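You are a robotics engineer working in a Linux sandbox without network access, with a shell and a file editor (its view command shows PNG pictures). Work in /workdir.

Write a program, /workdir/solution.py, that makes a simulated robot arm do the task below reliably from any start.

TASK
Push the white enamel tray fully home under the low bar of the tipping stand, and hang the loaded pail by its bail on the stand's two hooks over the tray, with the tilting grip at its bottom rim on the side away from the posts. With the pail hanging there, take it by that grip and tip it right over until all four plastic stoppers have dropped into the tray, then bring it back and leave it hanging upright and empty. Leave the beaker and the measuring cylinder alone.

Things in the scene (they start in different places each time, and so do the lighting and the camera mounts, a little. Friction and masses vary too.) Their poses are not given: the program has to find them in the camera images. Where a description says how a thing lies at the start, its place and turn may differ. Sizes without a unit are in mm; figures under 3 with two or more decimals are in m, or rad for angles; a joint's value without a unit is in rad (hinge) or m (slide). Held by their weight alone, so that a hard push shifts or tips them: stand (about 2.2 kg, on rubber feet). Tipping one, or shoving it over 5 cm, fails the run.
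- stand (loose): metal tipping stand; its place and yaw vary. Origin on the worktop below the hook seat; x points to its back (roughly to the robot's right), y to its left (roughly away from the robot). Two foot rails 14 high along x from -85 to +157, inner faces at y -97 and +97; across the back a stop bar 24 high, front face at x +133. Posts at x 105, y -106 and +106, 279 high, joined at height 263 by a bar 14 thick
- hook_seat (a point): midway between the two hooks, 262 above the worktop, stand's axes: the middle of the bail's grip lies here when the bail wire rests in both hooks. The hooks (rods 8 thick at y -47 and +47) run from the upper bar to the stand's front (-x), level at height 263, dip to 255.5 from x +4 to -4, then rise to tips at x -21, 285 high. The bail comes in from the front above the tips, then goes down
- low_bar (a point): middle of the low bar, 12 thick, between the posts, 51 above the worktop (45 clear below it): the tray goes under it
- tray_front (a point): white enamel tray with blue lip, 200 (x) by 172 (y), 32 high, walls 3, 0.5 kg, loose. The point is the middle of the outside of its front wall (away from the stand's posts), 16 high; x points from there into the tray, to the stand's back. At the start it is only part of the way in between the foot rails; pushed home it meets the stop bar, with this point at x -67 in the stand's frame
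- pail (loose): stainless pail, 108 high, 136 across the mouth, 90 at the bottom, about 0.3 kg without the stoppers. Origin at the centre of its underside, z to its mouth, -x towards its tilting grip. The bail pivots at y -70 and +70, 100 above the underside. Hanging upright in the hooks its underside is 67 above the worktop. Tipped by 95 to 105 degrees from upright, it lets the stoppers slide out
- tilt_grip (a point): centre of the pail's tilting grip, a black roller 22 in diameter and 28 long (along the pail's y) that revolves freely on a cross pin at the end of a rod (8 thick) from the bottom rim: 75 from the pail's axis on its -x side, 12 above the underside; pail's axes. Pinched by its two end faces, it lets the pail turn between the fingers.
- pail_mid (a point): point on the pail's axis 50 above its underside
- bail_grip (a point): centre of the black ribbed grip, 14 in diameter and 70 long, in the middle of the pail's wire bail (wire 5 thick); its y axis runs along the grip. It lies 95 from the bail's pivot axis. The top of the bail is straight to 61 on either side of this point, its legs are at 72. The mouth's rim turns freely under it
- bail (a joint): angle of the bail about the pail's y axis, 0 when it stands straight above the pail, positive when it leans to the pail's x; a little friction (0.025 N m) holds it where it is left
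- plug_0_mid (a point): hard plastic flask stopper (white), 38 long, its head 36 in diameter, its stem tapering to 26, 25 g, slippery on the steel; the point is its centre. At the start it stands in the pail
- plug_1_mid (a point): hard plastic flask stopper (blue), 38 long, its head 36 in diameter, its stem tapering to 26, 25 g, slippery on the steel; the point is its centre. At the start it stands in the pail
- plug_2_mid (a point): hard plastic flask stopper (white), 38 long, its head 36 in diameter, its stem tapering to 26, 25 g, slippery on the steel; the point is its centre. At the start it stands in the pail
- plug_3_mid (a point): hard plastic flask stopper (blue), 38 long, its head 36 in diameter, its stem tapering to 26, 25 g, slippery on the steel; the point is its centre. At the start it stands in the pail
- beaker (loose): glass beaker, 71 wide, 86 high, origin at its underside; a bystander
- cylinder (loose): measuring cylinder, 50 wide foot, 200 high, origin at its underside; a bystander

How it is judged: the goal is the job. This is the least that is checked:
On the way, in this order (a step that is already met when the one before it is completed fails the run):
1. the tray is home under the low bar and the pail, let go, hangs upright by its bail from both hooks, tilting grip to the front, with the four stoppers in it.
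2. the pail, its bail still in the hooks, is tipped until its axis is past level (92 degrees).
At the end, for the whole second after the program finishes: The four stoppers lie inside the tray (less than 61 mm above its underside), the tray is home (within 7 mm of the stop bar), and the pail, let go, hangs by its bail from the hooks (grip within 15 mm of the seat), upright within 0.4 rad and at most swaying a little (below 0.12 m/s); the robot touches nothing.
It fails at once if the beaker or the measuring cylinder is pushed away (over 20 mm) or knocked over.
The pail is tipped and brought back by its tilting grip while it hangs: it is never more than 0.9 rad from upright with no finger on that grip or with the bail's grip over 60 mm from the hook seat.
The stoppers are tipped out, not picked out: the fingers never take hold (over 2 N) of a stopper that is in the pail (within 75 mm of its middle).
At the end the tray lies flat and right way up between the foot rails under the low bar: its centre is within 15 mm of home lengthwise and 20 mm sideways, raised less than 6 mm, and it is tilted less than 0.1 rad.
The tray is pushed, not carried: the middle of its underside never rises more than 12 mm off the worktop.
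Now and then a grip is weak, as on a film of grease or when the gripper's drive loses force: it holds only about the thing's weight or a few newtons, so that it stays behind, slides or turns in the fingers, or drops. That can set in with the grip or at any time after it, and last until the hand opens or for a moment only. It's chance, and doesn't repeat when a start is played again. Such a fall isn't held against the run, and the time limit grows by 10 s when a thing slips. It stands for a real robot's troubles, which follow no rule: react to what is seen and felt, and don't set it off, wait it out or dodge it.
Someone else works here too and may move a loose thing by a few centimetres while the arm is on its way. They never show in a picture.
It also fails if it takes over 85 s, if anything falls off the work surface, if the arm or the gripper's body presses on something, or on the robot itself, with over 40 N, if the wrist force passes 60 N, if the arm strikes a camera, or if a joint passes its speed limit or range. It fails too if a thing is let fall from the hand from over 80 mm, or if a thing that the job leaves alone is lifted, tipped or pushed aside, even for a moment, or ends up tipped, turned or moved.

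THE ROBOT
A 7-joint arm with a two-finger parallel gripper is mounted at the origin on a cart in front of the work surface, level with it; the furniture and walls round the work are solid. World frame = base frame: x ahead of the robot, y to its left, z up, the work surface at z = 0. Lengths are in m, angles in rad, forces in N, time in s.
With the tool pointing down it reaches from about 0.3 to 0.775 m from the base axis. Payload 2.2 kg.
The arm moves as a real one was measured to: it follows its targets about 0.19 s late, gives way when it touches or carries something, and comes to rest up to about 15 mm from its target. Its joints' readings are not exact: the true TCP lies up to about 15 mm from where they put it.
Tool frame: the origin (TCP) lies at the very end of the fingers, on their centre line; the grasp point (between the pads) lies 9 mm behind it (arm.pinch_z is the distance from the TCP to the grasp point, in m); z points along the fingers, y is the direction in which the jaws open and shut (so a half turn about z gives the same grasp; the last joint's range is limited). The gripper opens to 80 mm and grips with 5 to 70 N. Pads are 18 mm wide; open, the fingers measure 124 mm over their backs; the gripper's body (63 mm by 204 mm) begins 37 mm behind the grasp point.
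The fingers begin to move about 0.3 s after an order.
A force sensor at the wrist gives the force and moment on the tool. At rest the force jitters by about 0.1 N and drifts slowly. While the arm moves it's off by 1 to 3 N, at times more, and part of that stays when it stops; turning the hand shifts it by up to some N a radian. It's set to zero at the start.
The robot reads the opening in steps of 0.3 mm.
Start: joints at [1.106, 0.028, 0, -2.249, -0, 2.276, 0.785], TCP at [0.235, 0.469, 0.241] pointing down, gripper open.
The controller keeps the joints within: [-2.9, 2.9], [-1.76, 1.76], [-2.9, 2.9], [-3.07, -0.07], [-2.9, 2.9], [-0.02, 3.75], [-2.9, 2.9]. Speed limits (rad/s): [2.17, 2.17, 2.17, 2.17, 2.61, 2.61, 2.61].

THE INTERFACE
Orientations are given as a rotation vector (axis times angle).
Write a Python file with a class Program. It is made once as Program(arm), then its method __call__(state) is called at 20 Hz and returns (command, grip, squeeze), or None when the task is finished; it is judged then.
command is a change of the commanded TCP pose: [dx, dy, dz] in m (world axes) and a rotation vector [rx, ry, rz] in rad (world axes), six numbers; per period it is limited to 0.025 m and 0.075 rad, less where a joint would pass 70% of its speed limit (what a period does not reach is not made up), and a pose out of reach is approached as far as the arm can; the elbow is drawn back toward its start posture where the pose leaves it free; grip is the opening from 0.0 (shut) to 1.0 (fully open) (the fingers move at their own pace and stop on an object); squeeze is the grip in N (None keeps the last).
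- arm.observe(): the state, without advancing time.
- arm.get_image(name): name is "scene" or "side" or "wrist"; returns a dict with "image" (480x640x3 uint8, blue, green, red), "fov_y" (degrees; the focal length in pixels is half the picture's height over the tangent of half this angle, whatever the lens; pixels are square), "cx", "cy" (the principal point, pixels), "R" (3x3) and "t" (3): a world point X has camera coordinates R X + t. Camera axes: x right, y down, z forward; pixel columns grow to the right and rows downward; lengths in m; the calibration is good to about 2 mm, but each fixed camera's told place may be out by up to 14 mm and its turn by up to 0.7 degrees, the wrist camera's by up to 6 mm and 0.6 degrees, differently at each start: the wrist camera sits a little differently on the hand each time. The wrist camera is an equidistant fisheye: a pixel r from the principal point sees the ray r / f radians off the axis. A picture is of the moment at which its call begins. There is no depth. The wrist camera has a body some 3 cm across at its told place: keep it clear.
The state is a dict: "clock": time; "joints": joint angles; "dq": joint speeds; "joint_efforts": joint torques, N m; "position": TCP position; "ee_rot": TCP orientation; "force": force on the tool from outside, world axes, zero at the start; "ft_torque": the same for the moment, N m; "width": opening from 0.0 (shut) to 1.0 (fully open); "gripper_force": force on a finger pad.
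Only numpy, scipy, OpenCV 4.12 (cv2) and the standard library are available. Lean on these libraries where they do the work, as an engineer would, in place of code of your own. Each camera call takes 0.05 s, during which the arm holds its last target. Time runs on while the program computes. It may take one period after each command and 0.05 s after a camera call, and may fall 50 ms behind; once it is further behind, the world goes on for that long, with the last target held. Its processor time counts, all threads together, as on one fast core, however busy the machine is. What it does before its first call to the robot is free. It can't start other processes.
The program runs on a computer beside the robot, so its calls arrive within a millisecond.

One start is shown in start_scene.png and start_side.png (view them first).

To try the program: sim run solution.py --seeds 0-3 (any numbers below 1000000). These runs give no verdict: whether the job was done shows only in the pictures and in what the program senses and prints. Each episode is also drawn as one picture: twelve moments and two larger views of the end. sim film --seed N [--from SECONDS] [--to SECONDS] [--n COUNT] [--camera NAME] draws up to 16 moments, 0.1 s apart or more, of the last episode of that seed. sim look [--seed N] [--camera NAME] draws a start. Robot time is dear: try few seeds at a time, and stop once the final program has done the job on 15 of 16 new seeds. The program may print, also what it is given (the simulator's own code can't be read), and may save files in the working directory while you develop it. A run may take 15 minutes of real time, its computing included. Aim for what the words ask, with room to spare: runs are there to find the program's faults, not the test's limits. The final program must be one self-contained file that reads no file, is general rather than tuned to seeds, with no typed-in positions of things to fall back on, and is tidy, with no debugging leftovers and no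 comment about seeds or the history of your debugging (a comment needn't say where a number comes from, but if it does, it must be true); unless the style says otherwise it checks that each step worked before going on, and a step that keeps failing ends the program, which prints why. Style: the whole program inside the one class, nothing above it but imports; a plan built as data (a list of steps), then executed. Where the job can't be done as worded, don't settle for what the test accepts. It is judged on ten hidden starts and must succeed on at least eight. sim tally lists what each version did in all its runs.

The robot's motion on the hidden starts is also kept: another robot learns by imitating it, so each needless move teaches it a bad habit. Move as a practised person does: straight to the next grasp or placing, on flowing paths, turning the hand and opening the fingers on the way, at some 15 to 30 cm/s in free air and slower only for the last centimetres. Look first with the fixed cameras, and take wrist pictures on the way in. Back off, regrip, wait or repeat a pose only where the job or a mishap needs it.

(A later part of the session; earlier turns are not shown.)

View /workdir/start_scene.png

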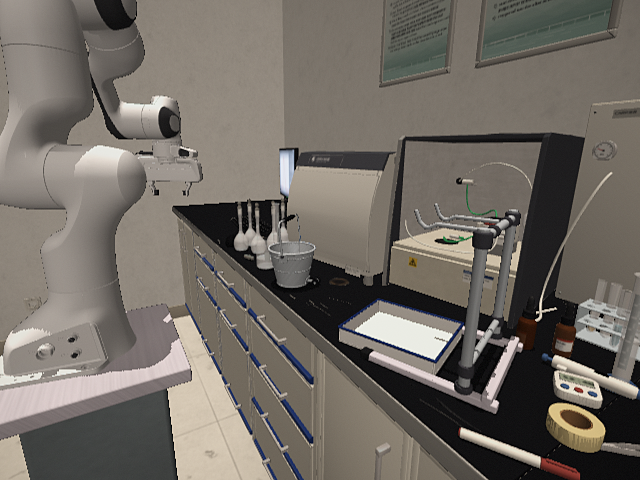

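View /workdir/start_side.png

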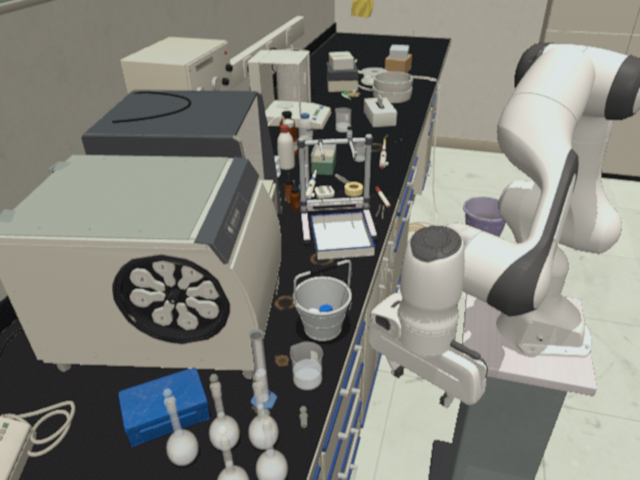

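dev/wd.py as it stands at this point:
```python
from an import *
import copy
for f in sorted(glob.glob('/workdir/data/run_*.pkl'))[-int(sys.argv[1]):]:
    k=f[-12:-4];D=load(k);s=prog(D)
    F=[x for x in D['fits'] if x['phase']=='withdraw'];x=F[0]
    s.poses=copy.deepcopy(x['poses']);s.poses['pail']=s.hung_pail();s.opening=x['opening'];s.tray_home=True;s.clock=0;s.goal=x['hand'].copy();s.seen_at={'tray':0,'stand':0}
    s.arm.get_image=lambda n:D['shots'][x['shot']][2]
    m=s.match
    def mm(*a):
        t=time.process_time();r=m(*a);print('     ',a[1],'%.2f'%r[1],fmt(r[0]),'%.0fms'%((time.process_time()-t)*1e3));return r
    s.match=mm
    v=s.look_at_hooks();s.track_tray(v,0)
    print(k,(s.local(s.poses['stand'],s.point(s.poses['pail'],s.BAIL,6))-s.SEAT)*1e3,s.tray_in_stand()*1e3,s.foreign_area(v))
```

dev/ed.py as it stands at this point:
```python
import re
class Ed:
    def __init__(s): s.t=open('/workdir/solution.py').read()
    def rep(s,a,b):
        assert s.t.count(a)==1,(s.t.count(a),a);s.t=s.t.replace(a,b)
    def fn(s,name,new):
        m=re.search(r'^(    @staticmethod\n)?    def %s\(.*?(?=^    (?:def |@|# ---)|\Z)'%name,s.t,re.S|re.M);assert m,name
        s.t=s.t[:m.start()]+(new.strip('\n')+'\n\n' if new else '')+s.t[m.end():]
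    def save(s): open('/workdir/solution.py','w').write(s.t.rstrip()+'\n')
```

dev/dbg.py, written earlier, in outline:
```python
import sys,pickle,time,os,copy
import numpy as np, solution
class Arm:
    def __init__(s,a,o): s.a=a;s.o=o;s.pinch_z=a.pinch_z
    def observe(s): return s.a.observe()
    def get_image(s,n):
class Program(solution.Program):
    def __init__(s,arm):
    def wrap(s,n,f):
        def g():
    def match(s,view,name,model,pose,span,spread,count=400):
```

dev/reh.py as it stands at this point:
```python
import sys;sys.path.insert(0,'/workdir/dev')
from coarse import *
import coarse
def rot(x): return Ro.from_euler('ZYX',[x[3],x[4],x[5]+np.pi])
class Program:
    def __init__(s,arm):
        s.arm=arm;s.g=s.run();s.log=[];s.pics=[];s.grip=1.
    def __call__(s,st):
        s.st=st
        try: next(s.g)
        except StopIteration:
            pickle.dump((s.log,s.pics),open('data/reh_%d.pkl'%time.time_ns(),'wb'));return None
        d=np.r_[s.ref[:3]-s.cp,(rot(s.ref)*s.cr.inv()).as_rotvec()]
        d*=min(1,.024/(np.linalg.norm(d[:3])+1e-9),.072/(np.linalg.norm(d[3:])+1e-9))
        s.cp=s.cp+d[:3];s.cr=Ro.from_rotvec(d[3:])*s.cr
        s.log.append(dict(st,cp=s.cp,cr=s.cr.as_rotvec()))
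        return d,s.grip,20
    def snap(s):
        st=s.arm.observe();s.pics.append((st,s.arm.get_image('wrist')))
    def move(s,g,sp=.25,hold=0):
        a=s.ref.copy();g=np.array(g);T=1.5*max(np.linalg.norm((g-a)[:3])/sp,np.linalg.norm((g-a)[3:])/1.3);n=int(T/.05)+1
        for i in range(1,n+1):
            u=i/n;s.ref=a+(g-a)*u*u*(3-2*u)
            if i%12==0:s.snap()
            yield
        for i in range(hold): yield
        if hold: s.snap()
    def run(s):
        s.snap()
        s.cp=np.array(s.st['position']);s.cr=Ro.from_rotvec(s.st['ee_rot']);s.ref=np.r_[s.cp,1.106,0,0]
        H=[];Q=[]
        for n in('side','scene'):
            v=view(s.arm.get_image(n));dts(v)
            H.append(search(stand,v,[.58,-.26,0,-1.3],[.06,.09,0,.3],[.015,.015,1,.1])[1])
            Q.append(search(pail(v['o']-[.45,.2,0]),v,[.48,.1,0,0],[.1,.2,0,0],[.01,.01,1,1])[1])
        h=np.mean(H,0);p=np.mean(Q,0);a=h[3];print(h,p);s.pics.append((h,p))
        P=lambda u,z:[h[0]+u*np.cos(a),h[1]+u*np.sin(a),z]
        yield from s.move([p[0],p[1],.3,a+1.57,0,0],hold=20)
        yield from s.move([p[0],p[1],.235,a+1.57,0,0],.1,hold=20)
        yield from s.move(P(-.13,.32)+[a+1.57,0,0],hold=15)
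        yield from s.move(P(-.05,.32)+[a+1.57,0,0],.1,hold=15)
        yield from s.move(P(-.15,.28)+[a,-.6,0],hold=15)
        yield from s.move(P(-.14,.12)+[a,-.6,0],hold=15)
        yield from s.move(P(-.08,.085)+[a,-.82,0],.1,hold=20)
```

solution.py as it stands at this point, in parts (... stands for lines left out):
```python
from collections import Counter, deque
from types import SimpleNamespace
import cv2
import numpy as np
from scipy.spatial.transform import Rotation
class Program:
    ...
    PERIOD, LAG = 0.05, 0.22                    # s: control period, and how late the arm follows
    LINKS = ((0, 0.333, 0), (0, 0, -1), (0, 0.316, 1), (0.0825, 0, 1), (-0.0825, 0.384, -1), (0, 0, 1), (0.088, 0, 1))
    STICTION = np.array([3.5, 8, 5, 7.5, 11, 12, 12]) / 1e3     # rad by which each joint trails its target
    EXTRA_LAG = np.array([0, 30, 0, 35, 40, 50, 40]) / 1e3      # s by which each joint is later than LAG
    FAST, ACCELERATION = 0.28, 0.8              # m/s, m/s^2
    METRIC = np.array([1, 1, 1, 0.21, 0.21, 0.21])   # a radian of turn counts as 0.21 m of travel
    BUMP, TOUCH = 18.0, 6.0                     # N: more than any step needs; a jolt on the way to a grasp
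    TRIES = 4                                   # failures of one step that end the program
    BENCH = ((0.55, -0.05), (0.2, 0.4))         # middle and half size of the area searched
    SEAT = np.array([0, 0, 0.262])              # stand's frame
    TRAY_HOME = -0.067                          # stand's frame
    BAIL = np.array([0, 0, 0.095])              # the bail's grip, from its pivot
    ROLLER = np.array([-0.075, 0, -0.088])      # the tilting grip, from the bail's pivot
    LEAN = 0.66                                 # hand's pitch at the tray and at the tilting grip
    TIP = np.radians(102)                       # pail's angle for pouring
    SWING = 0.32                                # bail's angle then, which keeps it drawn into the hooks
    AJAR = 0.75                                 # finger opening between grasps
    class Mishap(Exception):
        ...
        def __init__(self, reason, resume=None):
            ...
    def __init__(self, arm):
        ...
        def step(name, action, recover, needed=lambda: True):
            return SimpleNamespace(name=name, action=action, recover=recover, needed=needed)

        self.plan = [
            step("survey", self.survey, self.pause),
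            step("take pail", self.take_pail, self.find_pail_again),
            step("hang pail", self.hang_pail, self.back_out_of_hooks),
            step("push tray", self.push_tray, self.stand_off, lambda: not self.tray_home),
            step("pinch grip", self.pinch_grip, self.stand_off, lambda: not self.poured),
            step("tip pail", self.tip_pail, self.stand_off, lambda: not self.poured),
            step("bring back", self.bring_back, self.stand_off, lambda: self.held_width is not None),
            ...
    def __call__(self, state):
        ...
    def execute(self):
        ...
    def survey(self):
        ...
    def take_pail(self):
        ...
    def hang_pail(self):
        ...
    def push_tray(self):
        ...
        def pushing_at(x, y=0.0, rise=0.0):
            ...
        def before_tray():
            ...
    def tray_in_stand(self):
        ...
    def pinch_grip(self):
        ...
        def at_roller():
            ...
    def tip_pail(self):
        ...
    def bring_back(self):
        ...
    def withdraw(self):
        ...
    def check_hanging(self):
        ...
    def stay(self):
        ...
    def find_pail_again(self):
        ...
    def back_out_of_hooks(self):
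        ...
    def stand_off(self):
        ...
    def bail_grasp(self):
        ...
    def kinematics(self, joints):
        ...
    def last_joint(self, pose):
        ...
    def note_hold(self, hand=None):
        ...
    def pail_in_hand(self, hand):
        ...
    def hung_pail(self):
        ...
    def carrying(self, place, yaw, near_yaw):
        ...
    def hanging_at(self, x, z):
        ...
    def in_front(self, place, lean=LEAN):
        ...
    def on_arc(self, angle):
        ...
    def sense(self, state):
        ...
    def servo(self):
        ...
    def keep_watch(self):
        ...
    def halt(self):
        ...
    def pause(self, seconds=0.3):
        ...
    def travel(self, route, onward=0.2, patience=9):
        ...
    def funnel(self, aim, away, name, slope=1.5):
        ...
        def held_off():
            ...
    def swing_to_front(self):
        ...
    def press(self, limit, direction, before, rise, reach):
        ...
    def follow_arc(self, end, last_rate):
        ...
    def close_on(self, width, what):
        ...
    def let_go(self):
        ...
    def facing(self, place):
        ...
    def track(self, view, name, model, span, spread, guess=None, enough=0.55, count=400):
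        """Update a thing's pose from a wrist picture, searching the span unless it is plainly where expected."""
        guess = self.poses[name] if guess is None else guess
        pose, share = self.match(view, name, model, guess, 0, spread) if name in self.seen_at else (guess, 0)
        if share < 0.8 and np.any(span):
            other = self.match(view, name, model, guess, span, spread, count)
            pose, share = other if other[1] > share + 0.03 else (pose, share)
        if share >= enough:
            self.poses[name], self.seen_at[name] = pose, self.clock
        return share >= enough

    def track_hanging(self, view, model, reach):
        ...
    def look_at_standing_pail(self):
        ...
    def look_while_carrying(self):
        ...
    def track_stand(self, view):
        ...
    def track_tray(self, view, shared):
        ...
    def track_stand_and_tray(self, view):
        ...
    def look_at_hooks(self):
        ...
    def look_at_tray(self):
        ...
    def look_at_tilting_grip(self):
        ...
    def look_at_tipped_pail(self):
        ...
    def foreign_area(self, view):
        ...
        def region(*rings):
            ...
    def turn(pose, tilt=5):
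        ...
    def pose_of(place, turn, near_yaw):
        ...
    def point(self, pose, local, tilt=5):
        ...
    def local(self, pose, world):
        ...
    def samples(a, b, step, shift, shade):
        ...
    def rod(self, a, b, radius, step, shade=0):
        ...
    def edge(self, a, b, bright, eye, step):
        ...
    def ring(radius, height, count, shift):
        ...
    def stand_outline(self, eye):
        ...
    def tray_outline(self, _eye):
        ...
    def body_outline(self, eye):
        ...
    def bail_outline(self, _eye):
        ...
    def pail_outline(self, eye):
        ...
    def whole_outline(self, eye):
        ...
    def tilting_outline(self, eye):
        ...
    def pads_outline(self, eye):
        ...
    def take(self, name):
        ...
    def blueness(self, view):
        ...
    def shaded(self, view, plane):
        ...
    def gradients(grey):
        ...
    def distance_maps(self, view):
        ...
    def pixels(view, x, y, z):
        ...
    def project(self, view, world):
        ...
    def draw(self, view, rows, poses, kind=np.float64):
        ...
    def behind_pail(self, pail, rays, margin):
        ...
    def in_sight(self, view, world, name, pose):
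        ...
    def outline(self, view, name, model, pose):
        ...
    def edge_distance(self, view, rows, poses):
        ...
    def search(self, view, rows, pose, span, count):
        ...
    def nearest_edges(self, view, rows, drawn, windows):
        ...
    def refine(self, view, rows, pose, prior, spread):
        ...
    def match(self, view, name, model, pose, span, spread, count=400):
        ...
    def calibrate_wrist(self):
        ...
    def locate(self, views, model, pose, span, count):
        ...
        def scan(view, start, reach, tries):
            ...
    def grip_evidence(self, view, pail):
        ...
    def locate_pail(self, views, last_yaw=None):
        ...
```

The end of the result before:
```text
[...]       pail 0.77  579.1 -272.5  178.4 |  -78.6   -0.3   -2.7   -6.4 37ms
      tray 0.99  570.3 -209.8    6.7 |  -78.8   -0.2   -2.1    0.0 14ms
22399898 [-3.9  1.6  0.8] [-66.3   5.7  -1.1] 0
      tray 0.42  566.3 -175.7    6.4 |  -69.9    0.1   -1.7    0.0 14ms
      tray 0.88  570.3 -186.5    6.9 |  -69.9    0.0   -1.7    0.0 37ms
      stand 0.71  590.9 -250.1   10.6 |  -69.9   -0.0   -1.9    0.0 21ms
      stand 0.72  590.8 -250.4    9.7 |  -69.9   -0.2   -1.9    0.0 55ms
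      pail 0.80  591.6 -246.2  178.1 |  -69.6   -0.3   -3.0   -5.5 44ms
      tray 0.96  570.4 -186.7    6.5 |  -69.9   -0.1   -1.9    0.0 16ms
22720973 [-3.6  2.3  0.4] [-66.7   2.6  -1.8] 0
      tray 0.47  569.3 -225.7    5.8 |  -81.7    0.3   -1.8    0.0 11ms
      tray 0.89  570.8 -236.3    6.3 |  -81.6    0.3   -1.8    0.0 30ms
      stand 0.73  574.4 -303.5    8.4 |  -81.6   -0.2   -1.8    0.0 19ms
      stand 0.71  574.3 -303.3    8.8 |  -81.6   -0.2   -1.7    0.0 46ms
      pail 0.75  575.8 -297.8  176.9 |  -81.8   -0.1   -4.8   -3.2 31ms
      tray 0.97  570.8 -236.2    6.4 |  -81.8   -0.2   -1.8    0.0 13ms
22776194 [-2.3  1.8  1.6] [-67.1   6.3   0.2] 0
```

```bash
cd /workdir/dev && cat >> wd.py <<'E'
    ims=globals().setdefault('ims',[]);ims.append(over(s,v,[('pail',s.whole_outline,s.poses['pail']),('stand',s.stand_outline,s.poses['stand'])],1.5))
    c=np.array([l['clock'] for l in D['log']]);d=np.diff(c);print('   gaps',[(round(a,1),round(b,2)) for a,b in zip(c,d) if b>.101])
cv2.imwrite('/workdir/pics/z.png',tile(ims[:4],2))
E
python3 wd.py 6 | grep gaps
```

View /workdir/pics/z.png

```text
   gaps [(np.float64(0.0), np.float64(0.39))]
   gaps [(np.float64(0.0), np.float64(0.4))]
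   gaps [(np.float64(0.0), np.float64(0.57))]
   gaps [(np.float64(0.0), np.float64(0.38))]
   gaps [(np.float64(0.0), np.float64(0.38))]
   gaps [(np.float64(0.0), np.float64(0.46))]
```

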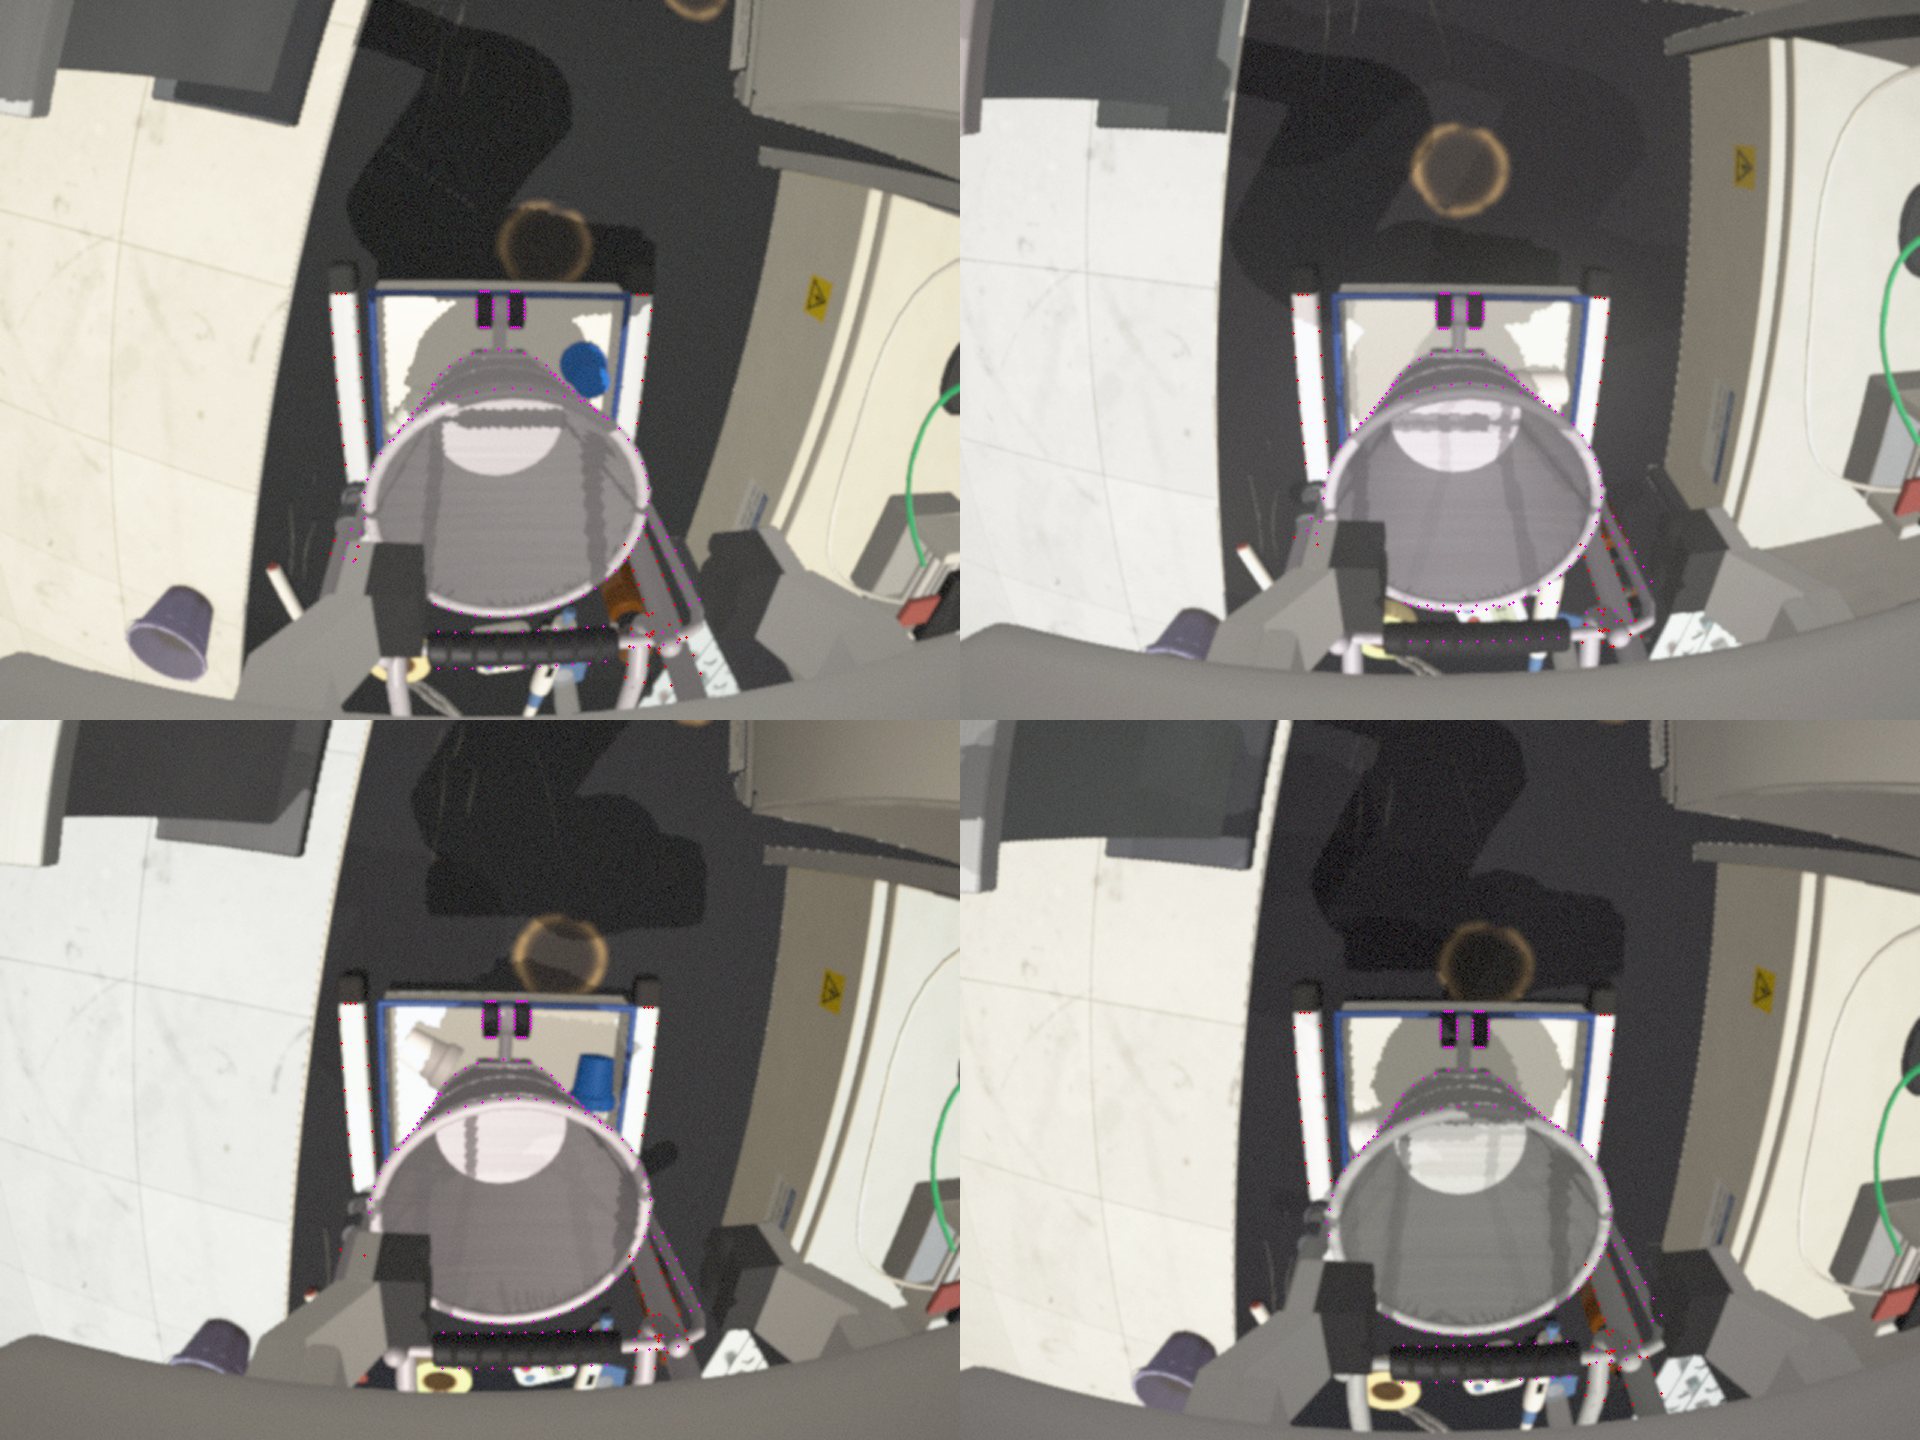

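```bash
cd /workdir/dev && cat > p7.py <<'E'
from ed import Ed
e=Ed()
e.rep('self.match(view, name, model, guess, 0, spread) if name in self.seen_at else (guess, 0)','self.match(view, name, model, guess, 0, spread)')
e.save()
E
python3 p7.py; python3 wd.py 6 | grep '^2'
cat > inj.py <<'E'
import sys;sys.path.insert(0,'/workdir/dev')
import dbg,numpy as np
class Base(dbg.Program):
    F=()
    def __call__(s,st):
        r=super().__call__(st)
        if r is None: return r
        d=s.__dict__.setdefault('done',{})
        pz=s.hand[2]; ph=s.phase
        sx=s.local(s.poses['stand'],s.hand[:3])[0] if 'stand' in s.poses else -1
        cond=dict(lift=ph=='hang pail' and s.goal[2]>.21, carry=ph=='hang pail' and sx>-.27 and pz>.245, late=ph=='hang pail' and sx>-.16 and pz>.27,
                  hook=ph=='hang pail' and sx>-.03 and pz>.27,
                  tip=ph=='tip pail' and s.arc.angle>.6, back=ph=='bring back' and s.arc.angle<1.5)
        if 'under' in s.F: s.TIP=np.radians(102 if 'withdraw' in ''.join(s.ev) else 78)
        for k in s.F:
            if k not in d and cond.get(k): d[k]=(s.clock,st['width']+.06);print('inject',k,s.clock)
            if k in d and s.clock<d[k][0]+.3: r=(r[0],d[k][1],r[2])
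        return r
E
for n in "a 'lift','tip'" "b 'carry','back'" "c 'hook','under'" "d 'late',"; do set -- $n; printf "import sys;sys.path.insert(0,'/workdir/dev')\nimport inj\nclass Program(inj.Base):\n    F=($2)\n" > f_$1.py; done
cd ..; rm data/run_*; (sim run dev/f_a.py --seeds 10; sim run dev/f_b.py --seeds 11) 2>&1
```

```text
22327135 [-3.1  0.1  1.3] [-67.3   4.4  -0.5] 0
22362599 [6.  0.6 0.4] [-66.5   5.5  -1.4] 0
22372934 [-1.5 -1.7  0.1] [-67.1   3.9  -1.1] 0
22399898 [-3.4  1.3  0.6] [-66.3   5.7  -1.1] 0
22720973 [-3.3  2.4  0.2] [-66.7   2.6  -1.8] 0
22776194 [-2.3  1.8  1.6] [-67.1   6.3   0.2] 0
seed 10: ran (53.64 s, 0.54 s of it while the program computed)
  peaks (forces smoothed over 0.04 s; joint_speed as a share of its limit): {'wrist_N': 13.09, 'joint_speed': 0.49}
  printed:
    inject lift 4.3667
    5.2 s, hang pail: it slipped from the fingers
    inject tip 20.625
    21.4 s, tip pail: it slipped from the fingers
    40.4 s, pinch grip: no steady sight of the thing to reach for
    survey@0.0 take pail@0.4 hang pail@4.2 REC hang pail@5.2 take pail@6.0 hang pail@8.6 push tray@13.0 pinch grip@18.1 tip pail@20.0 REC tip pail@21.4 pinch grip@22.4 REC pinch grip@40.4 pinch grip@41.3 tip pail@44.0 bring back@47.7 withdraw@50.1
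    data/run_23535175.pkl q7 -1.39..0.79
seed 10 drawn, picture: /workdir/pics/film_32_10.png
1 run
seed 11: stopped at 18.20 s: the arm or the gripper's body pressed on something with over 40 N (gripper body/arm wrist3 on spectrometer_c0) (18.2 s, 0.32 s of it while the program computed)
  peaks (forces smoothed over 0.04 s; joint_speed as a share of its limit): {'wrist_N': 45.7, 'joint_speed': 0.49}
  printed:
    inject carry 6.1583
    7.0 s, hang pail: it slipped from the fingers
    17.4 s, push tray: the hand met 40 N
seed 11 drawn, picture: /workdir/pics/film_33_11.png
1 run
```

View /workdir/pics/film_33_11.png

```bash
cd /workdir/dev; ls ../data/run_*; python3 an.py f 5175 21 45 | grep pail | awk 'NR%2==0' | head -70; python3 an.py l 5175 4.2 6.2 1; python3 an.py l 5175 20.4 23 2
```

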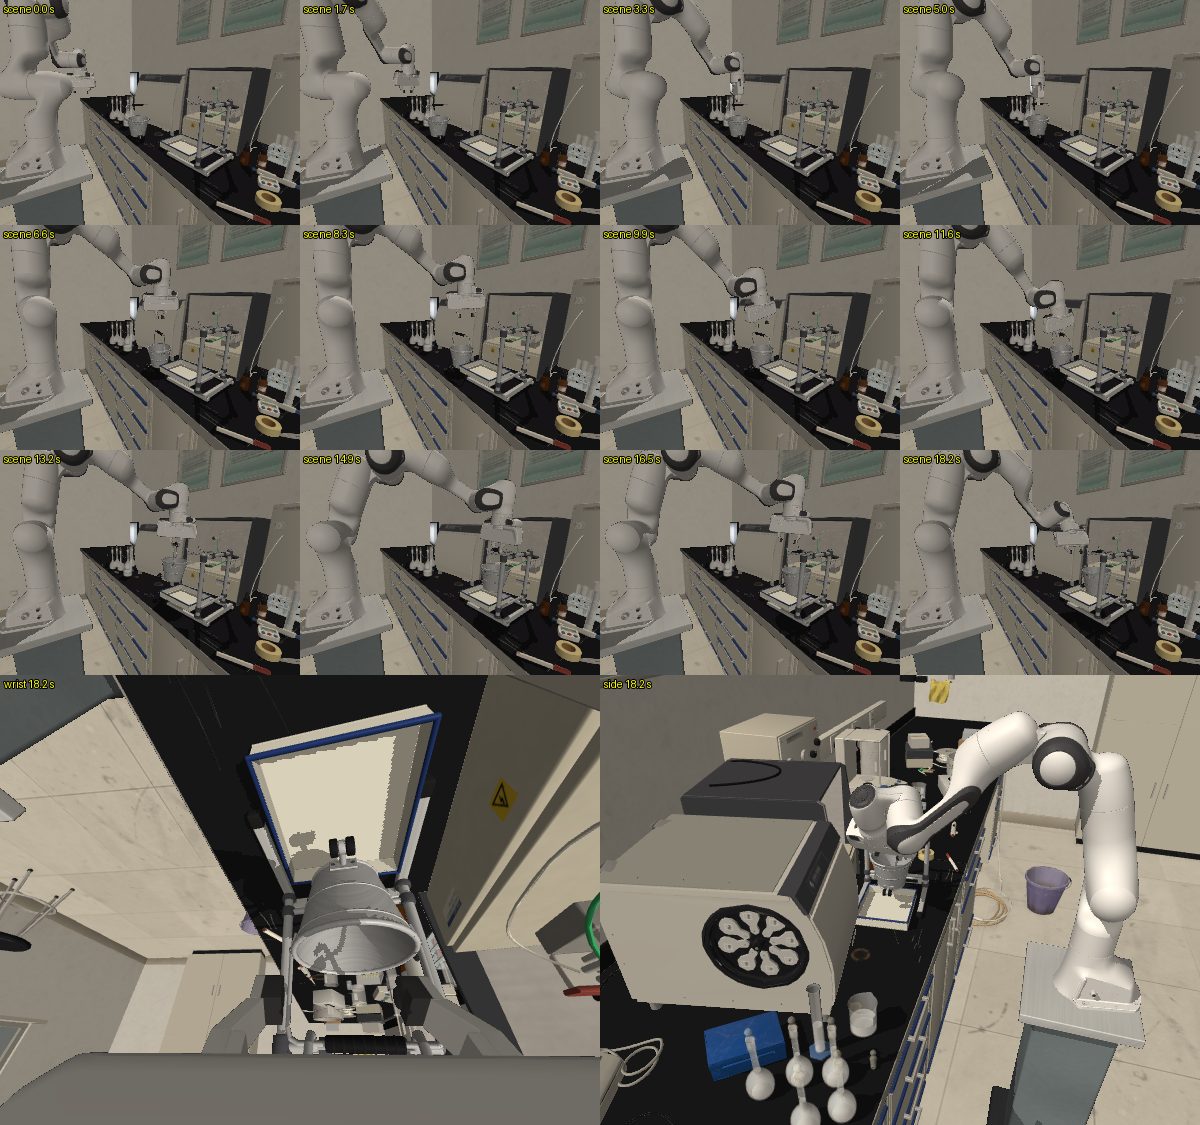

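```text
../data/run_23535175.pkl
21.23  40 tip pail   pail  S 0.36  600.1 -301.8  177.0 |  -80.2   -0.9   66.6   18.3  36ms
22.73  42 pinch grip pail    0.25  604.2 -337.4  181.3 |  -78.3   -0.3    1.5    0.0  16ms
23.02  43 pinch grip pail    0.13  603.7 -328.7  179.0 |  -79.9    0.4    1.5    0.0  14ms
23.32  44 pinch grip pail    0.34  604.7 -323.1  177.1 |  -79.5    0.0    1.3    0.0  16ms
23.62  45 pinch grip pail    0.24  601.7 -328.1  177.8 |  -80.3    0.3   -0.6    0.0  16ms
23.93  46 pinch grip pail    0.26  604.9 -331.8  178.3 |  -79.5   -0.1   -1.4    0.0  16ms
24.23  47 pinch grip pail    0.26  608.5 -335.6  175.8 |  -79.9    0.1   -0.6    0.0  20ms
24.52  48 pinch grip pail    0.37  603.8 -329.6  178.9 |  -80.1    0.1   -1.8    0.0  16ms
24.82  49 pinch grip pail    0.64  609.9 -343.0  175.1 |  -80.7    0.0   -2.5    0.0  20ms
25.12  50 pinch grip pail    0.15  598.5 -330.1  176.9 |  -80.0    0.0   -1.8    0.0  20ms
25.43  51 pinch grip pail    0.31  601.8 -327.8  176.8 |  -79.4   -0.0   -1.7    0.0  12ms
25.73  52 pinch grip pail    0.22  599.7 -325.1  176.3 |  -79.8    0.1   -1.0    0.0  20ms
26.02  53 pinch grip pail    0.16  604.8 -329.2  177.3 |  -80.0    0.1   -0.7    0.0  16ms
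26.32  54 pinch grip pail    0.24  602.6 -329.5  180.3 |  -80.0    0.0   -3.0    0.0  16ms
26.62  55 pinch grip pail    0.27  600.8 -329.5  179.0 |  -79.6   -0.2    0.0    0.0  12ms
26.93  56 pinch grip pail    0.52  608.0 -343.0  175.4 |  -81.0    0.0   -3.4    0.0  16ms
27.23  57 pinch grip pail    0.41  605.0 -332.3  174.7 |  -80.2    0.2   -1.5    0.0  12ms
27.52  58 pinch grip pail    0.15  601.2 -327.9  175.3 |  -80.0   -0.1    0.0    0.0  16ms
27.82  59 pinch grip pail    0.44  604.4 -334.3  174.7 |  -79.9   -0.0   -2.6    0.0  15ms
28.12  60 pinch grip pail    0.21  603.1 -324.5  178.3 |  -79.9    0.1    1.3    0.0  15ms
28.43  61 pinch grip pail    0.16  602.8 -324.6  176.0 |  -79.9   -0.1   -1.4    0.0  12ms
28.73  62 pinch grip pail    0.28  607.5 -335.5  176.9 |  -80.4    0.2   -3.8    0.0  16ms
29.02  63 pinch grip pail    0.36  603.5 -322.2  177.3 |  -79.7   -0.0   -0.3    0.0  12ms
29.32  64 pinch grip pail    0.56  608.9 -342.7  174.5 |  -80.9    0.2   -2.9    0.0   8ms
29.62  65 pinch grip pail    0.64  609.2 -340.5  174.3 |  -81.0    0.2   -2.5    0.0  12ms
29.93  66 pinch grip pail    0.25  598.7 -325.5  176.5 |  -79.5   -0.1   -0.8    0.0  15ms
30.23  67 pinch grip pail    0.47  604.1 -329.8  175.7 |  -80.6    0.0   -3.1    0.0  16ms
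30.52  68 pinch grip pail    0.15  603.6 -327.7  178.9 |  -79.8   -0.1    1.7    0.0  16ms
30.82  69 pinch grip pail    0.15  603.4 -325.5  177.3 |  -79.9    0.0    0.3    0.0  12ms
31.12  70 pinch grip pail    0.37  607.0 -337.2  176.0 |  -80.9    0.2   -3.4    0.0  16ms
31.43  71 pinch grip pail    0.18  603.3 -326.7  177.5 |  -79.7    0.2    2.5    0.0  16ms
31.73  72 pinch grip pail    0.39  605.9 -331.1  175.5 |  -79.4   -0.4   -1.6    0.0   8ms
32.02  73 pinch grip pail    0.40  607.8 -333.9  176.1 |  -79.7   -0.1   -3.7    0.0   8ms
32.33  74 pinch grip pail    0.27  601.0 -324.8  175.8 |  -80.0    0.0    0.5    0.0  15ms
32.62  75 pinch grip pail    0.48  609.4 -340.7  173.9 |  -80.2    0.0   -3.3    0.0  15ms
32.92  76 pinch grip pail    0.15  603.9 -327.1  178.5 |  -79.7   -0.2    1.8    0.0   8ms
33.23  77 pinch grip pail    0.22  602.8 -324.8  177.5 |  -79.9    0.1    1.2    0.0  12ms
33.52  78 pinch grip pail    0.42  603.5 -327.4  175.7 |  -81.0    0.2   -2.5    0.0   8ms
33.83  79 pinch grip pail    0.25  604.1 -324.7  175.4 |  -79.7   -0.2   -0.7    0.0  12ms
34.12  80 pinch grip pail    0.31  601.2 -327.7  175.5 |  -79.8    0.0   -0.9    0.0  12ms
34.42  81 pinch grip pail    0.56  609.3 -342.7  174.5 |  -80.9    0.1   -2.7    0.0  12ms
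34.73  82 pinch grip pail    0.31  602.6 -331.3  174.3 |  -80.2   -0.1    0.2    0.0  12ms
35.02  83 pinch grip pail    0.67  610.3 -339.6  173.3 |  -80.6   -0.0   -2.3    0.0  12ms
35.33  84 pinch grip pail    0.20  602.9 -325.3  177.8 |  -79.2   -0.3    3.0    0.0  12ms
35.62  85 pinch grip pail    0.25  602.5 -325.0  177.2 |  -79.9    0.1    0.9    0.0  12ms
35.92  86 pinch grip pail    0.19  602.4 -329.0  180.1 |  -79.9   -0.3    1.4    0.0   8ms
36.23  87 pinch grip pail    0.22  603.6 -326.6  177.9 |  -79.4   -0.4    2.6    0.0  12ms
36.52  88 pinch grip pail    0.26  601.8 -326.0  176.7 |  -80.2    0.0   -1.7    0.0   8ms
36.83  89 pinch grip pail    0.66  610.0 -341.4  174.0 |  -80.8    0.1   -2.4    0.0   8ms
37.12  90 pinch grip pail    0.34  602.4 -323.8  175.5 |  -79.7   -0.1    0.6    0.0  12ms
37.42  91 pinch grip pail    0.27  602.4 -323.3  176.2 |  -79.3   -0.3   -0.0    0.0   8ms
37.73  92 pinch grip pail    0.27  602.7 -327.6  174.1 |  -78.7   -0.1   -0.8    0.0  12ms
38.02  93 pinch grip pail    0.29  602.0 -323.8  175.8 |  -79.9   -0.0   -1.2    0.0   8ms
38.33  94 pinch grip pail    0.22  600.9 -322.4  177.0 |  -78.8   -0.2   -2.5    0.0  12ms
38.62  95 pinch grip pail    0.19  603.9 -322.9  179.4 |  -78.9   -0.1    1.7    0.0  12ms
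38.92  96 pinch grip pail    0.19  603.1 -326.6  177.9 |  -79.3   -0.3    2.6    0.0   7ms
39.23  97 pinch grip pail    0.32  602.3 -325.9  174.5 |  -78.9   -0.3   -1.1    0.0  12ms
39.52  98 pinch grip pail    0.25  602.6 -327.0  175.4 |  -79.9   -0.1   -1.5    0.0  12ms
39.83  99 pinch grip pail    0.25  602.6 -329.7  175.1 |  -79.8   -0.2   -1.5    0.0  12ms
40.12 100 pinch grip pail    0.33  604.1 -326.4  175.2 |  -79.3   -0.3   -1.5    0.0   8ms
40.42 101 pinch grip pail    0.23  602.3 -327.3  175.9 |  -80.1   -0.0   -1.9    0.0  17ms
41.38 102 pinch grip pail    0.64  610.1 -333.1  177.4 |  -80.5   -0.2   -1.5    0.0  15ms
41.67 103 pinch grip pail    0.43  609.8 -335.2  177.5 |  -79.7   -0.5   -3.0    0.0  12ms
41.98 104 pinch grip pail    0.32  600.5 -316.9  182.0 |  -79.0   -0.4    1.7    0.0  12ms
42.27 105 pinch grip pail    0.39  605.2 -327.7  175.2 |  -78.2   -0.3    0.4    0.0  16ms
42.58 106 pinch grip pail    0.27  604.0 -323.8  175.8 |  -78.6   -0.3   -0.7    0.0  16ms
42.88 107 pinch grip pail    0.18  602.5 -323.0  175.6 |  -78.6   -0.3   -0.2    0.0  16ms
 4.22 hang pail  g [-444.6  -40.6  198.8] h [-444.6  -42.8  196.5] [ 0.1 -0.3  0.1] trim [4.5 6.1 5.3] F [ 0.2 -0.3 -0.2] w 13.1 40
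 4.27 hang pail  g [-443.7  -39.9  201.4] h [-444.6  -42.8  196.5] [ 0.1 -1.   0.1] trim [4.7 6.2 5.5] F [ 0.4 -0.3 -0.4] w 13.1 40
 4.32 hang pail  g [-442.3  -38.8  205.2] h [-444.6  -42.7  196.6] [ 0.  -2.2  0. ] trim [4.9 6.3 5.6] F [-0.2 -0.5 -1.6] w 13.1 40
 4.37 hang pail  g [-440.4  -37.4  210.4] h [-444.5  -42.5  196.8] [-0.1 -3.7 -0. ] trim [5.1 6.4 5.7] F [ 0.  -0.3 -4.5] w 13.1 40
 4.42 hang pail  g [-438.   -35.6  216.9] h [-444.5  -41.9  197.4] [-0.4 -5.3 -0.3] trim [5.2 6.4 5.8] F [ 0.1 -0.8 -5.1] w 13.1 40
 4.47 hang pail  g [-435.6  -33.8  223.3] h [-444.3  -40.5  199. ] [-0.6 -6.6 -0.5] trim [5.3 6.4 5.9] F [-0.1 -1.3 -4.9] w 13.1 40
 4.52 hang pail  g [-433.2  -32.   229.8] h [-443.4  -38.4  201.9] [-0.8 -7.5 -0.6] trim [5.2 6.4 6. ] F [-0.5 -1.5 -4.6] w 13.1 40
 4.57 hang pail  g [-430.8  -30.2  236.2] h [-441.7  -35.9  206. ] [-1.  -8.1 -0.5] trim [5.1 6.4 6.1] F [-0.1 -0.8 -5. ] w 13.1 40
 4.62 hang pail  g [-428.4  -28.4  242.7] h [-439.3  -33.2  211.5] [-1.  -8.4 -0.2] trim [5.  6.3 6.2] F [ 0.1  0.1 -5.3] w 13.1 40
 4.67 hang pail  g [-424.6  -26.8  248.5] h [-436.6  -30.6  217.9] [-0.8 -8.3  0. ] trim [4.9 6.3 6.3] F [ 0.4 -0.4 -4.9] w 13.1 40
 4.72 hang pail  g [-419.2  -25.2  253.8] h [-433.9  -27.9  225.3] [-0.4 -7.9  0.1] trim [4.7 6.3 6.4] F [ 0.2  0.3 -1.8] w 15.1 0
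 4.77 hang pail  g [-412.5  -23.8  258.5] h [-431.2  -24.9  234.3] [ 0.3 -7.2  0.1] trim [4.5 6.3 6.3] F [-0.8 -0.3 -0.7] w 16.8 0
 4.82 hang pail  g [-404.4  -22.5  262.5] h [-428.3  -22.4  243.7] [ 1.1 -6.4 -0. ] trim [4.3 6.3 6.2] F [-0.1  0.9  0.4] w 17.6 0
 4.87 hang pail  g [-394.8  -21.4  265.8] h [-425.   -20.2  252.7] [ 2.  -5.4 -0.2] trim [4.1 6.2 6. ] F [-1.1  0.9  0.6] w 17.9 0
 4.92 hang pail  g [-383.9  -20.4  268.5] h [-420.8  -18.3  260.8] [ 3.1 -4.4 -0.4] trim [3.8 6.2 5.7] F [-1.   0.   1.2] w 17.9 0
 4.97 hang pail  g [-371.7  -19.6  270.5] h [-415.5  -16.6  267.6] [ 4.1 -3.3 -0.6] trim [3.6 6.2 5.3] F [-0.8  0.4  0.6] w 17.9 0
 5.02 hang pail  g [-359.   -18.8  272.2] h [-408.8  -15.2  273. ] [ 5.1 -2.5 -0.8] trim [3.3 6.1 4.9] F [-0.7 -0.3  0.7] w 15.6 0
 5.07 hang pail  g [-346.3  -18.   273.9] h [-400.4  -13.8  277. ] [ 5.8 -1.9 -1. ] trim [3.  6.  4.5] F [0.1 0.5 0.3] w 11.8 0
 5.12 hang pail  g [-333.6  -17.2  275.6] h [-390.5  -12.7  279.9] [ 6.2 -1.6 -1.2] trim [2.8 5.9 4.1] F [-0.4 -0.4 -0.4] w 7.0 0
 5.17 REC hang pail g [-379.   -12.   281.9] h [-379.   -12.   281.9] [0. 0. 0.] trim [2.8 5.9 4.1] F [-0.8 -0.5  0.2] w 2.8 0
 5.22 REC hang pail g [-379.   -12.   281.9] h [-366.5  -11.8  283.4] [-1.3 -0.1 -0.1] trim [2.5 7.4 3.9] F [-0.3  0.2  0.1] w 1.0 0
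 5.27 REC hang pail g [-379.   -12.   281.9] h [-354.1  -12.   284.6] [-2.7 -0.1 -0.2] trim [ 2.  10.5  3.6] F [ 2.5 -0.2 -0.1] w 0.5 0
 5.32 REC hang pail g [-379.   -12.   281.9] h [-345.7  -12.   285.7] [-3.5 -0.2 -0.3] trim [ 1.3 14.6  3.1] F [4.9 0.1 0.1] w 0.5 0
 5.37 REC hang pail g [-379.   -12.   281.9] h [-344.9  -11.4  286.6] [-3.4 -0.3 -0.4] trim [ 0.5 18.8  2.5] F [ 4.4 -0.1 -0.3] w 0.5 0
 5.42 REC hang pail g [-379.   -12.   281.9] h [-351.1  -10.2  287.3] [-2.8 -0.3 -0.4] trim [-0.3 22.2  1.9] F [ 2.4  0.5 -0.9] w 0.5 0
 5.47 REC hang pail g [-379.   -12.   281.9] h [-361.3   -9.1  287.6] [-1.7 -0.3 -0.5] trim [-1.  24.3  1.1] F [ 1.1 -0.1  0.1] w 0.5 0
 5.52 REC hang pail g [-379.   -12.   281.9] h [-372.6   -8.2  287.7] [-0.6 -0.3 -0.5] trim [-1.6 25.   0.4] F [-1.1  0.4 -0.1] w 2.5 0
 5.57 REC hang pail g [-379.   -12.   281.9] h [-383.    -7.7  287.7] [ 0.3 -0.3 -0.5] trim [-2.1 24.4 -0.3] F [-1.6 -0.1  0.2] w 6.5 0
 5.62 REC hang pail g [-379.   -12.   281.9] h [-391.4   -7.5  287.7] [ 0.9 -0.3 -0.5] trim [-2.4 22.8 -1. ] F [-2.  -0.2 -0.2] w 11.3 0
 5.67 REC hang pail g [-379.   -12.   283.9] h [-397.1   -7.4  287.7] [ 1.4 -0.3 -0.5] trim [-2.6 20.5 -1.7] F [-2.   0.1 -0.1] w 16.1 0
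 5.72 REC hang pail g [-379.   -12.   287.9] h [-400.    -7.3  287.6] [ 1.7 -0.3 -0.5] trim [-2.7 17.8 -2.4] F [-1.5 -0.1  0. ] w 21.1 0
 5.77 REC hang pail g [-379.   -12.   291.3] h [-400.7   -7.3  287.6] [ 1.7 -0.3 -0.5] trim [-2.8 15.  -3.1] F [-1.  -0.2 -0.2] w 25.9 0
 5.82 REC hang pail g [-379.   -12.   294.1] h [-399.9   -7.3  287.6] [ 1.7 -0.3 -0.5] trim [-2.9 12.4 -3.9] F [-0.5 -0.4 -0.1] w 30.9 0
 5.87 REC hang pail g [-379.   -12.   296.3] h [-398.3   -7.3  287.7] [ 1.5 -0.3 -0.5] trim [-3.1 10.  -4.4] F [-0.6  0.2 -0.9] w 36.0 0
 5.92 REC hang pail g [-379.  -12.  298.] h [-396.    -7.3  288.2] [ 1.2 -0.3 -0.5] trim [-3.3  8.4 -4.6] F [-0.6  0.3 -0.1] w 40.7 0
 5.97 REC hang pail g [-379.   -12.   299.4] h [-393.3   -7.3  289.1] [ 1.  -0.4 -0.6] trim [-3.4  7.4 -4.5] F [-0.8 -0.1  0.1] w 45.8 0
 6.02 take pail  g [-380.8  -12.3  300.4] h [-390.5   -7.5  290.3] [ 0.6 -0.2 -0.7] trim [-3.6  6.5 -4.3] F [-0.5  0.1 -0.1] w 50.8 0
20.43 tip pail   g [-112.6   -5.1  114.5] h [-79.2  -3.   81. ] [-0.1 -0.1  0. ] trim [ 2.5  4.7 -1.2] F [ 1.5 -2.7 -0.7] w 27.7 40
20.52 tip pail   g [-123.9   -5.1  129.5] h [-91.6  -1.5  88.4] [-0.2 -0.   0.1] trim [ 2.2  5.1 -0.5] F [ 1.2 -2.2 -1.3] w 27.7 40
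20.62 tip pail   g [-133.3   -5.1  145.3] h [-105.9    0.4  101. ] [-0.3  0.   0.3] trim [1.8 5.4 0.2] F [ 1.3 -2.  -1.4] w 27.7 40
20.73 tip pail   g [-140.7   -5.1  161.7] h [-119.7    2.2  117.4] [-0.5 -0.   0.5] trim [1.3 5.5 0.9] F [ 1.1 -1.  -1.8] w 27.7 40
20.82 tip pail   g [-145.3   -5.1  178.2] h [-131.3    2.9  135.1] [-0.5 -0.   0.7] trim [0.7 5.4 1.4] F [ 0.9 -1.  -1.4] w 27.7 40
20.93 tip pail   g [-143.5   -5.1  193.1] h [-140.     2.7  153.3] [-0.4  0.   0.7] trim [0.2 5.3 1.8] F [ 0.2 -1.6 -1.7] w 27.7 40
21.02 tip pail   g [-139.8   -5.1  207.6] h [-145.4    3.5  172.2] [ 0.1 -0.   0.7] trim [-0.4  5.2  2. ] F [-0.3  0.1  0.6] w 31.4 0
21.12 tip pail   g [-134.9   -5.1  220.1] h [-145.7    3.6  190.8] [ 0.4 -0.1  0.6] trim [-1.  5.  2.] F [-0.8 -0.3  0.5] w 32.4 0
21.23 tip pail   g [-130.2   -5.1  229.4] h [-142.4    2.7  207.8] [ 0.5 -0.2  0.6] trim [-1.6  4.7  1.8] F [ 0.8 -0.2  0.3] w 32.4 0
21.38 tip pail   g [-125.8   -5.1  236.3] h [-135.6    0.8  228.3] [ 0.7 -0.7  0.4] trim [-2.1  4.4  1.4] F [ 0.9 -0.3  0.9] w 21.6 0
21.48 REC tip pail g [-139.3    0.1  234.1] h [-131.4   -0.7  236.8] [ 0.1 -0.2 -0. ] trim [-2.1  5.2  1. ] F [0.3 0.4 0.2] w 11.8 0
21.57 REC tip pail g [-153.1    0.1  236.5] h [-129.4   -1.1  241.7] [ 0.3 -0.6 -0. ] trim [-2.1  6.7 -0.8] F [ 2.1 -0.5  1. ] w 2.8 0
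21.68 REC tip pail g [-172.7    0.   240. ] h [-136.5    1.3  241.1] [ 0.9 -0.8 -0.1] trim [-2.3  7.2 -2.8] F [1.  0.2 0.7] w 0.5 0
21.77 REC tip pail g [-189.1    0.   238.5] h [-150.9    1.6  236.3] [ 0.6 -0.6 -0.1] trim [-2.5  7.1 -3. ] F [ 1.4  0.2 -0.9] w 2.5 0
21.88 REC tip pail g [-200.1   -0.   231. ] h [-170.2    1.8  232.7] [ 0.3 -0.1 -0.1] trim [-2.6  7.  -2.7] F [ 1.  -0.4 -0.1] w 11.3 0
21.98 REC tip pail g [-204.6   -0.   219. ] h [-190.3    3.1  230.4] [ 0.3  0.  -0.1] trim [-2.7  6.7 -2.1] F [ 0.3 -0.5  1.1] w 21.1 0
22.07 REC tip pail g [-201.4   -0.   205.6] h [-206.9    3.3  224.2] [ 0.6  0.3 -0.4] trim [-2.9  6.1 -1.4] F [-0.1 -0.2  0.2] w 30.9 0
22.18 REC tip pail g [-197.    -0.   195.6] h [-216.1    0.8  214.7] [ 0.7  0.7 -0.6] trim [-2.8  5.1 -0.7] F [-1.   0.4  0.3] w 40.7 0
22.27 REC tip pail g [-194.4   -0.   189.8] h [-214.6   -1.6  203.9] [ 0.5  0.9 -0.5] trim [-2.6  4.1 -0.3] F [-0.5  0.3  0.4] w 50.8 0
22.38 pinch grip g [-192.     0.   186.2] h [-207.2   -3.5  193.6] [ 0.3  0.9 -0.5] trim [-2.2  3.3  0.1] F [ 0.3 -0.3  0.6] w 58.6 0
22.52 pinch grip g [-186.4    5.   173.2] h [-199.8   -1.7  179.1] [-0.   1.1 -0.6] trim [-1.3  2.8  0.9] F [ 1.  -0.2 -0.6] w 59.8 0
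22.62 pinch grip g [-172.9    5.4  159.6] h [-196.4   -2.1  176.1] [ 0.   0.9 -0.6] trim [-0.1  2.6  1.7] F [ 0.2 -0.8  0.2] w 60.1 0
22.73 pinch grip g [-158.3    6.7  145.9] h [-191.4    1.7  174.3] [ 0.3  0.2 -0.6] trim [0.6 2.1 1.8] F [-0.5 -0.2  0.7] w 60.1 0
22.88 pinch grip g [-144.1    7.1  131.7] h [-176.3    5.6  164.3] [ 0.6 -0.5 -0.5] trim [0.8 1.6 1.3] F [ 0.8 -0.5  0.7] w 60.1 0
22.98 pinch grip g [-131.2    7.5  118.8] h [-164.7    6.3  153.8] [ 0.6 -0.6 -0.5] trim [0.9 1.  0.6] F [-0.2  0.5  0.8] w 60.1 0
```

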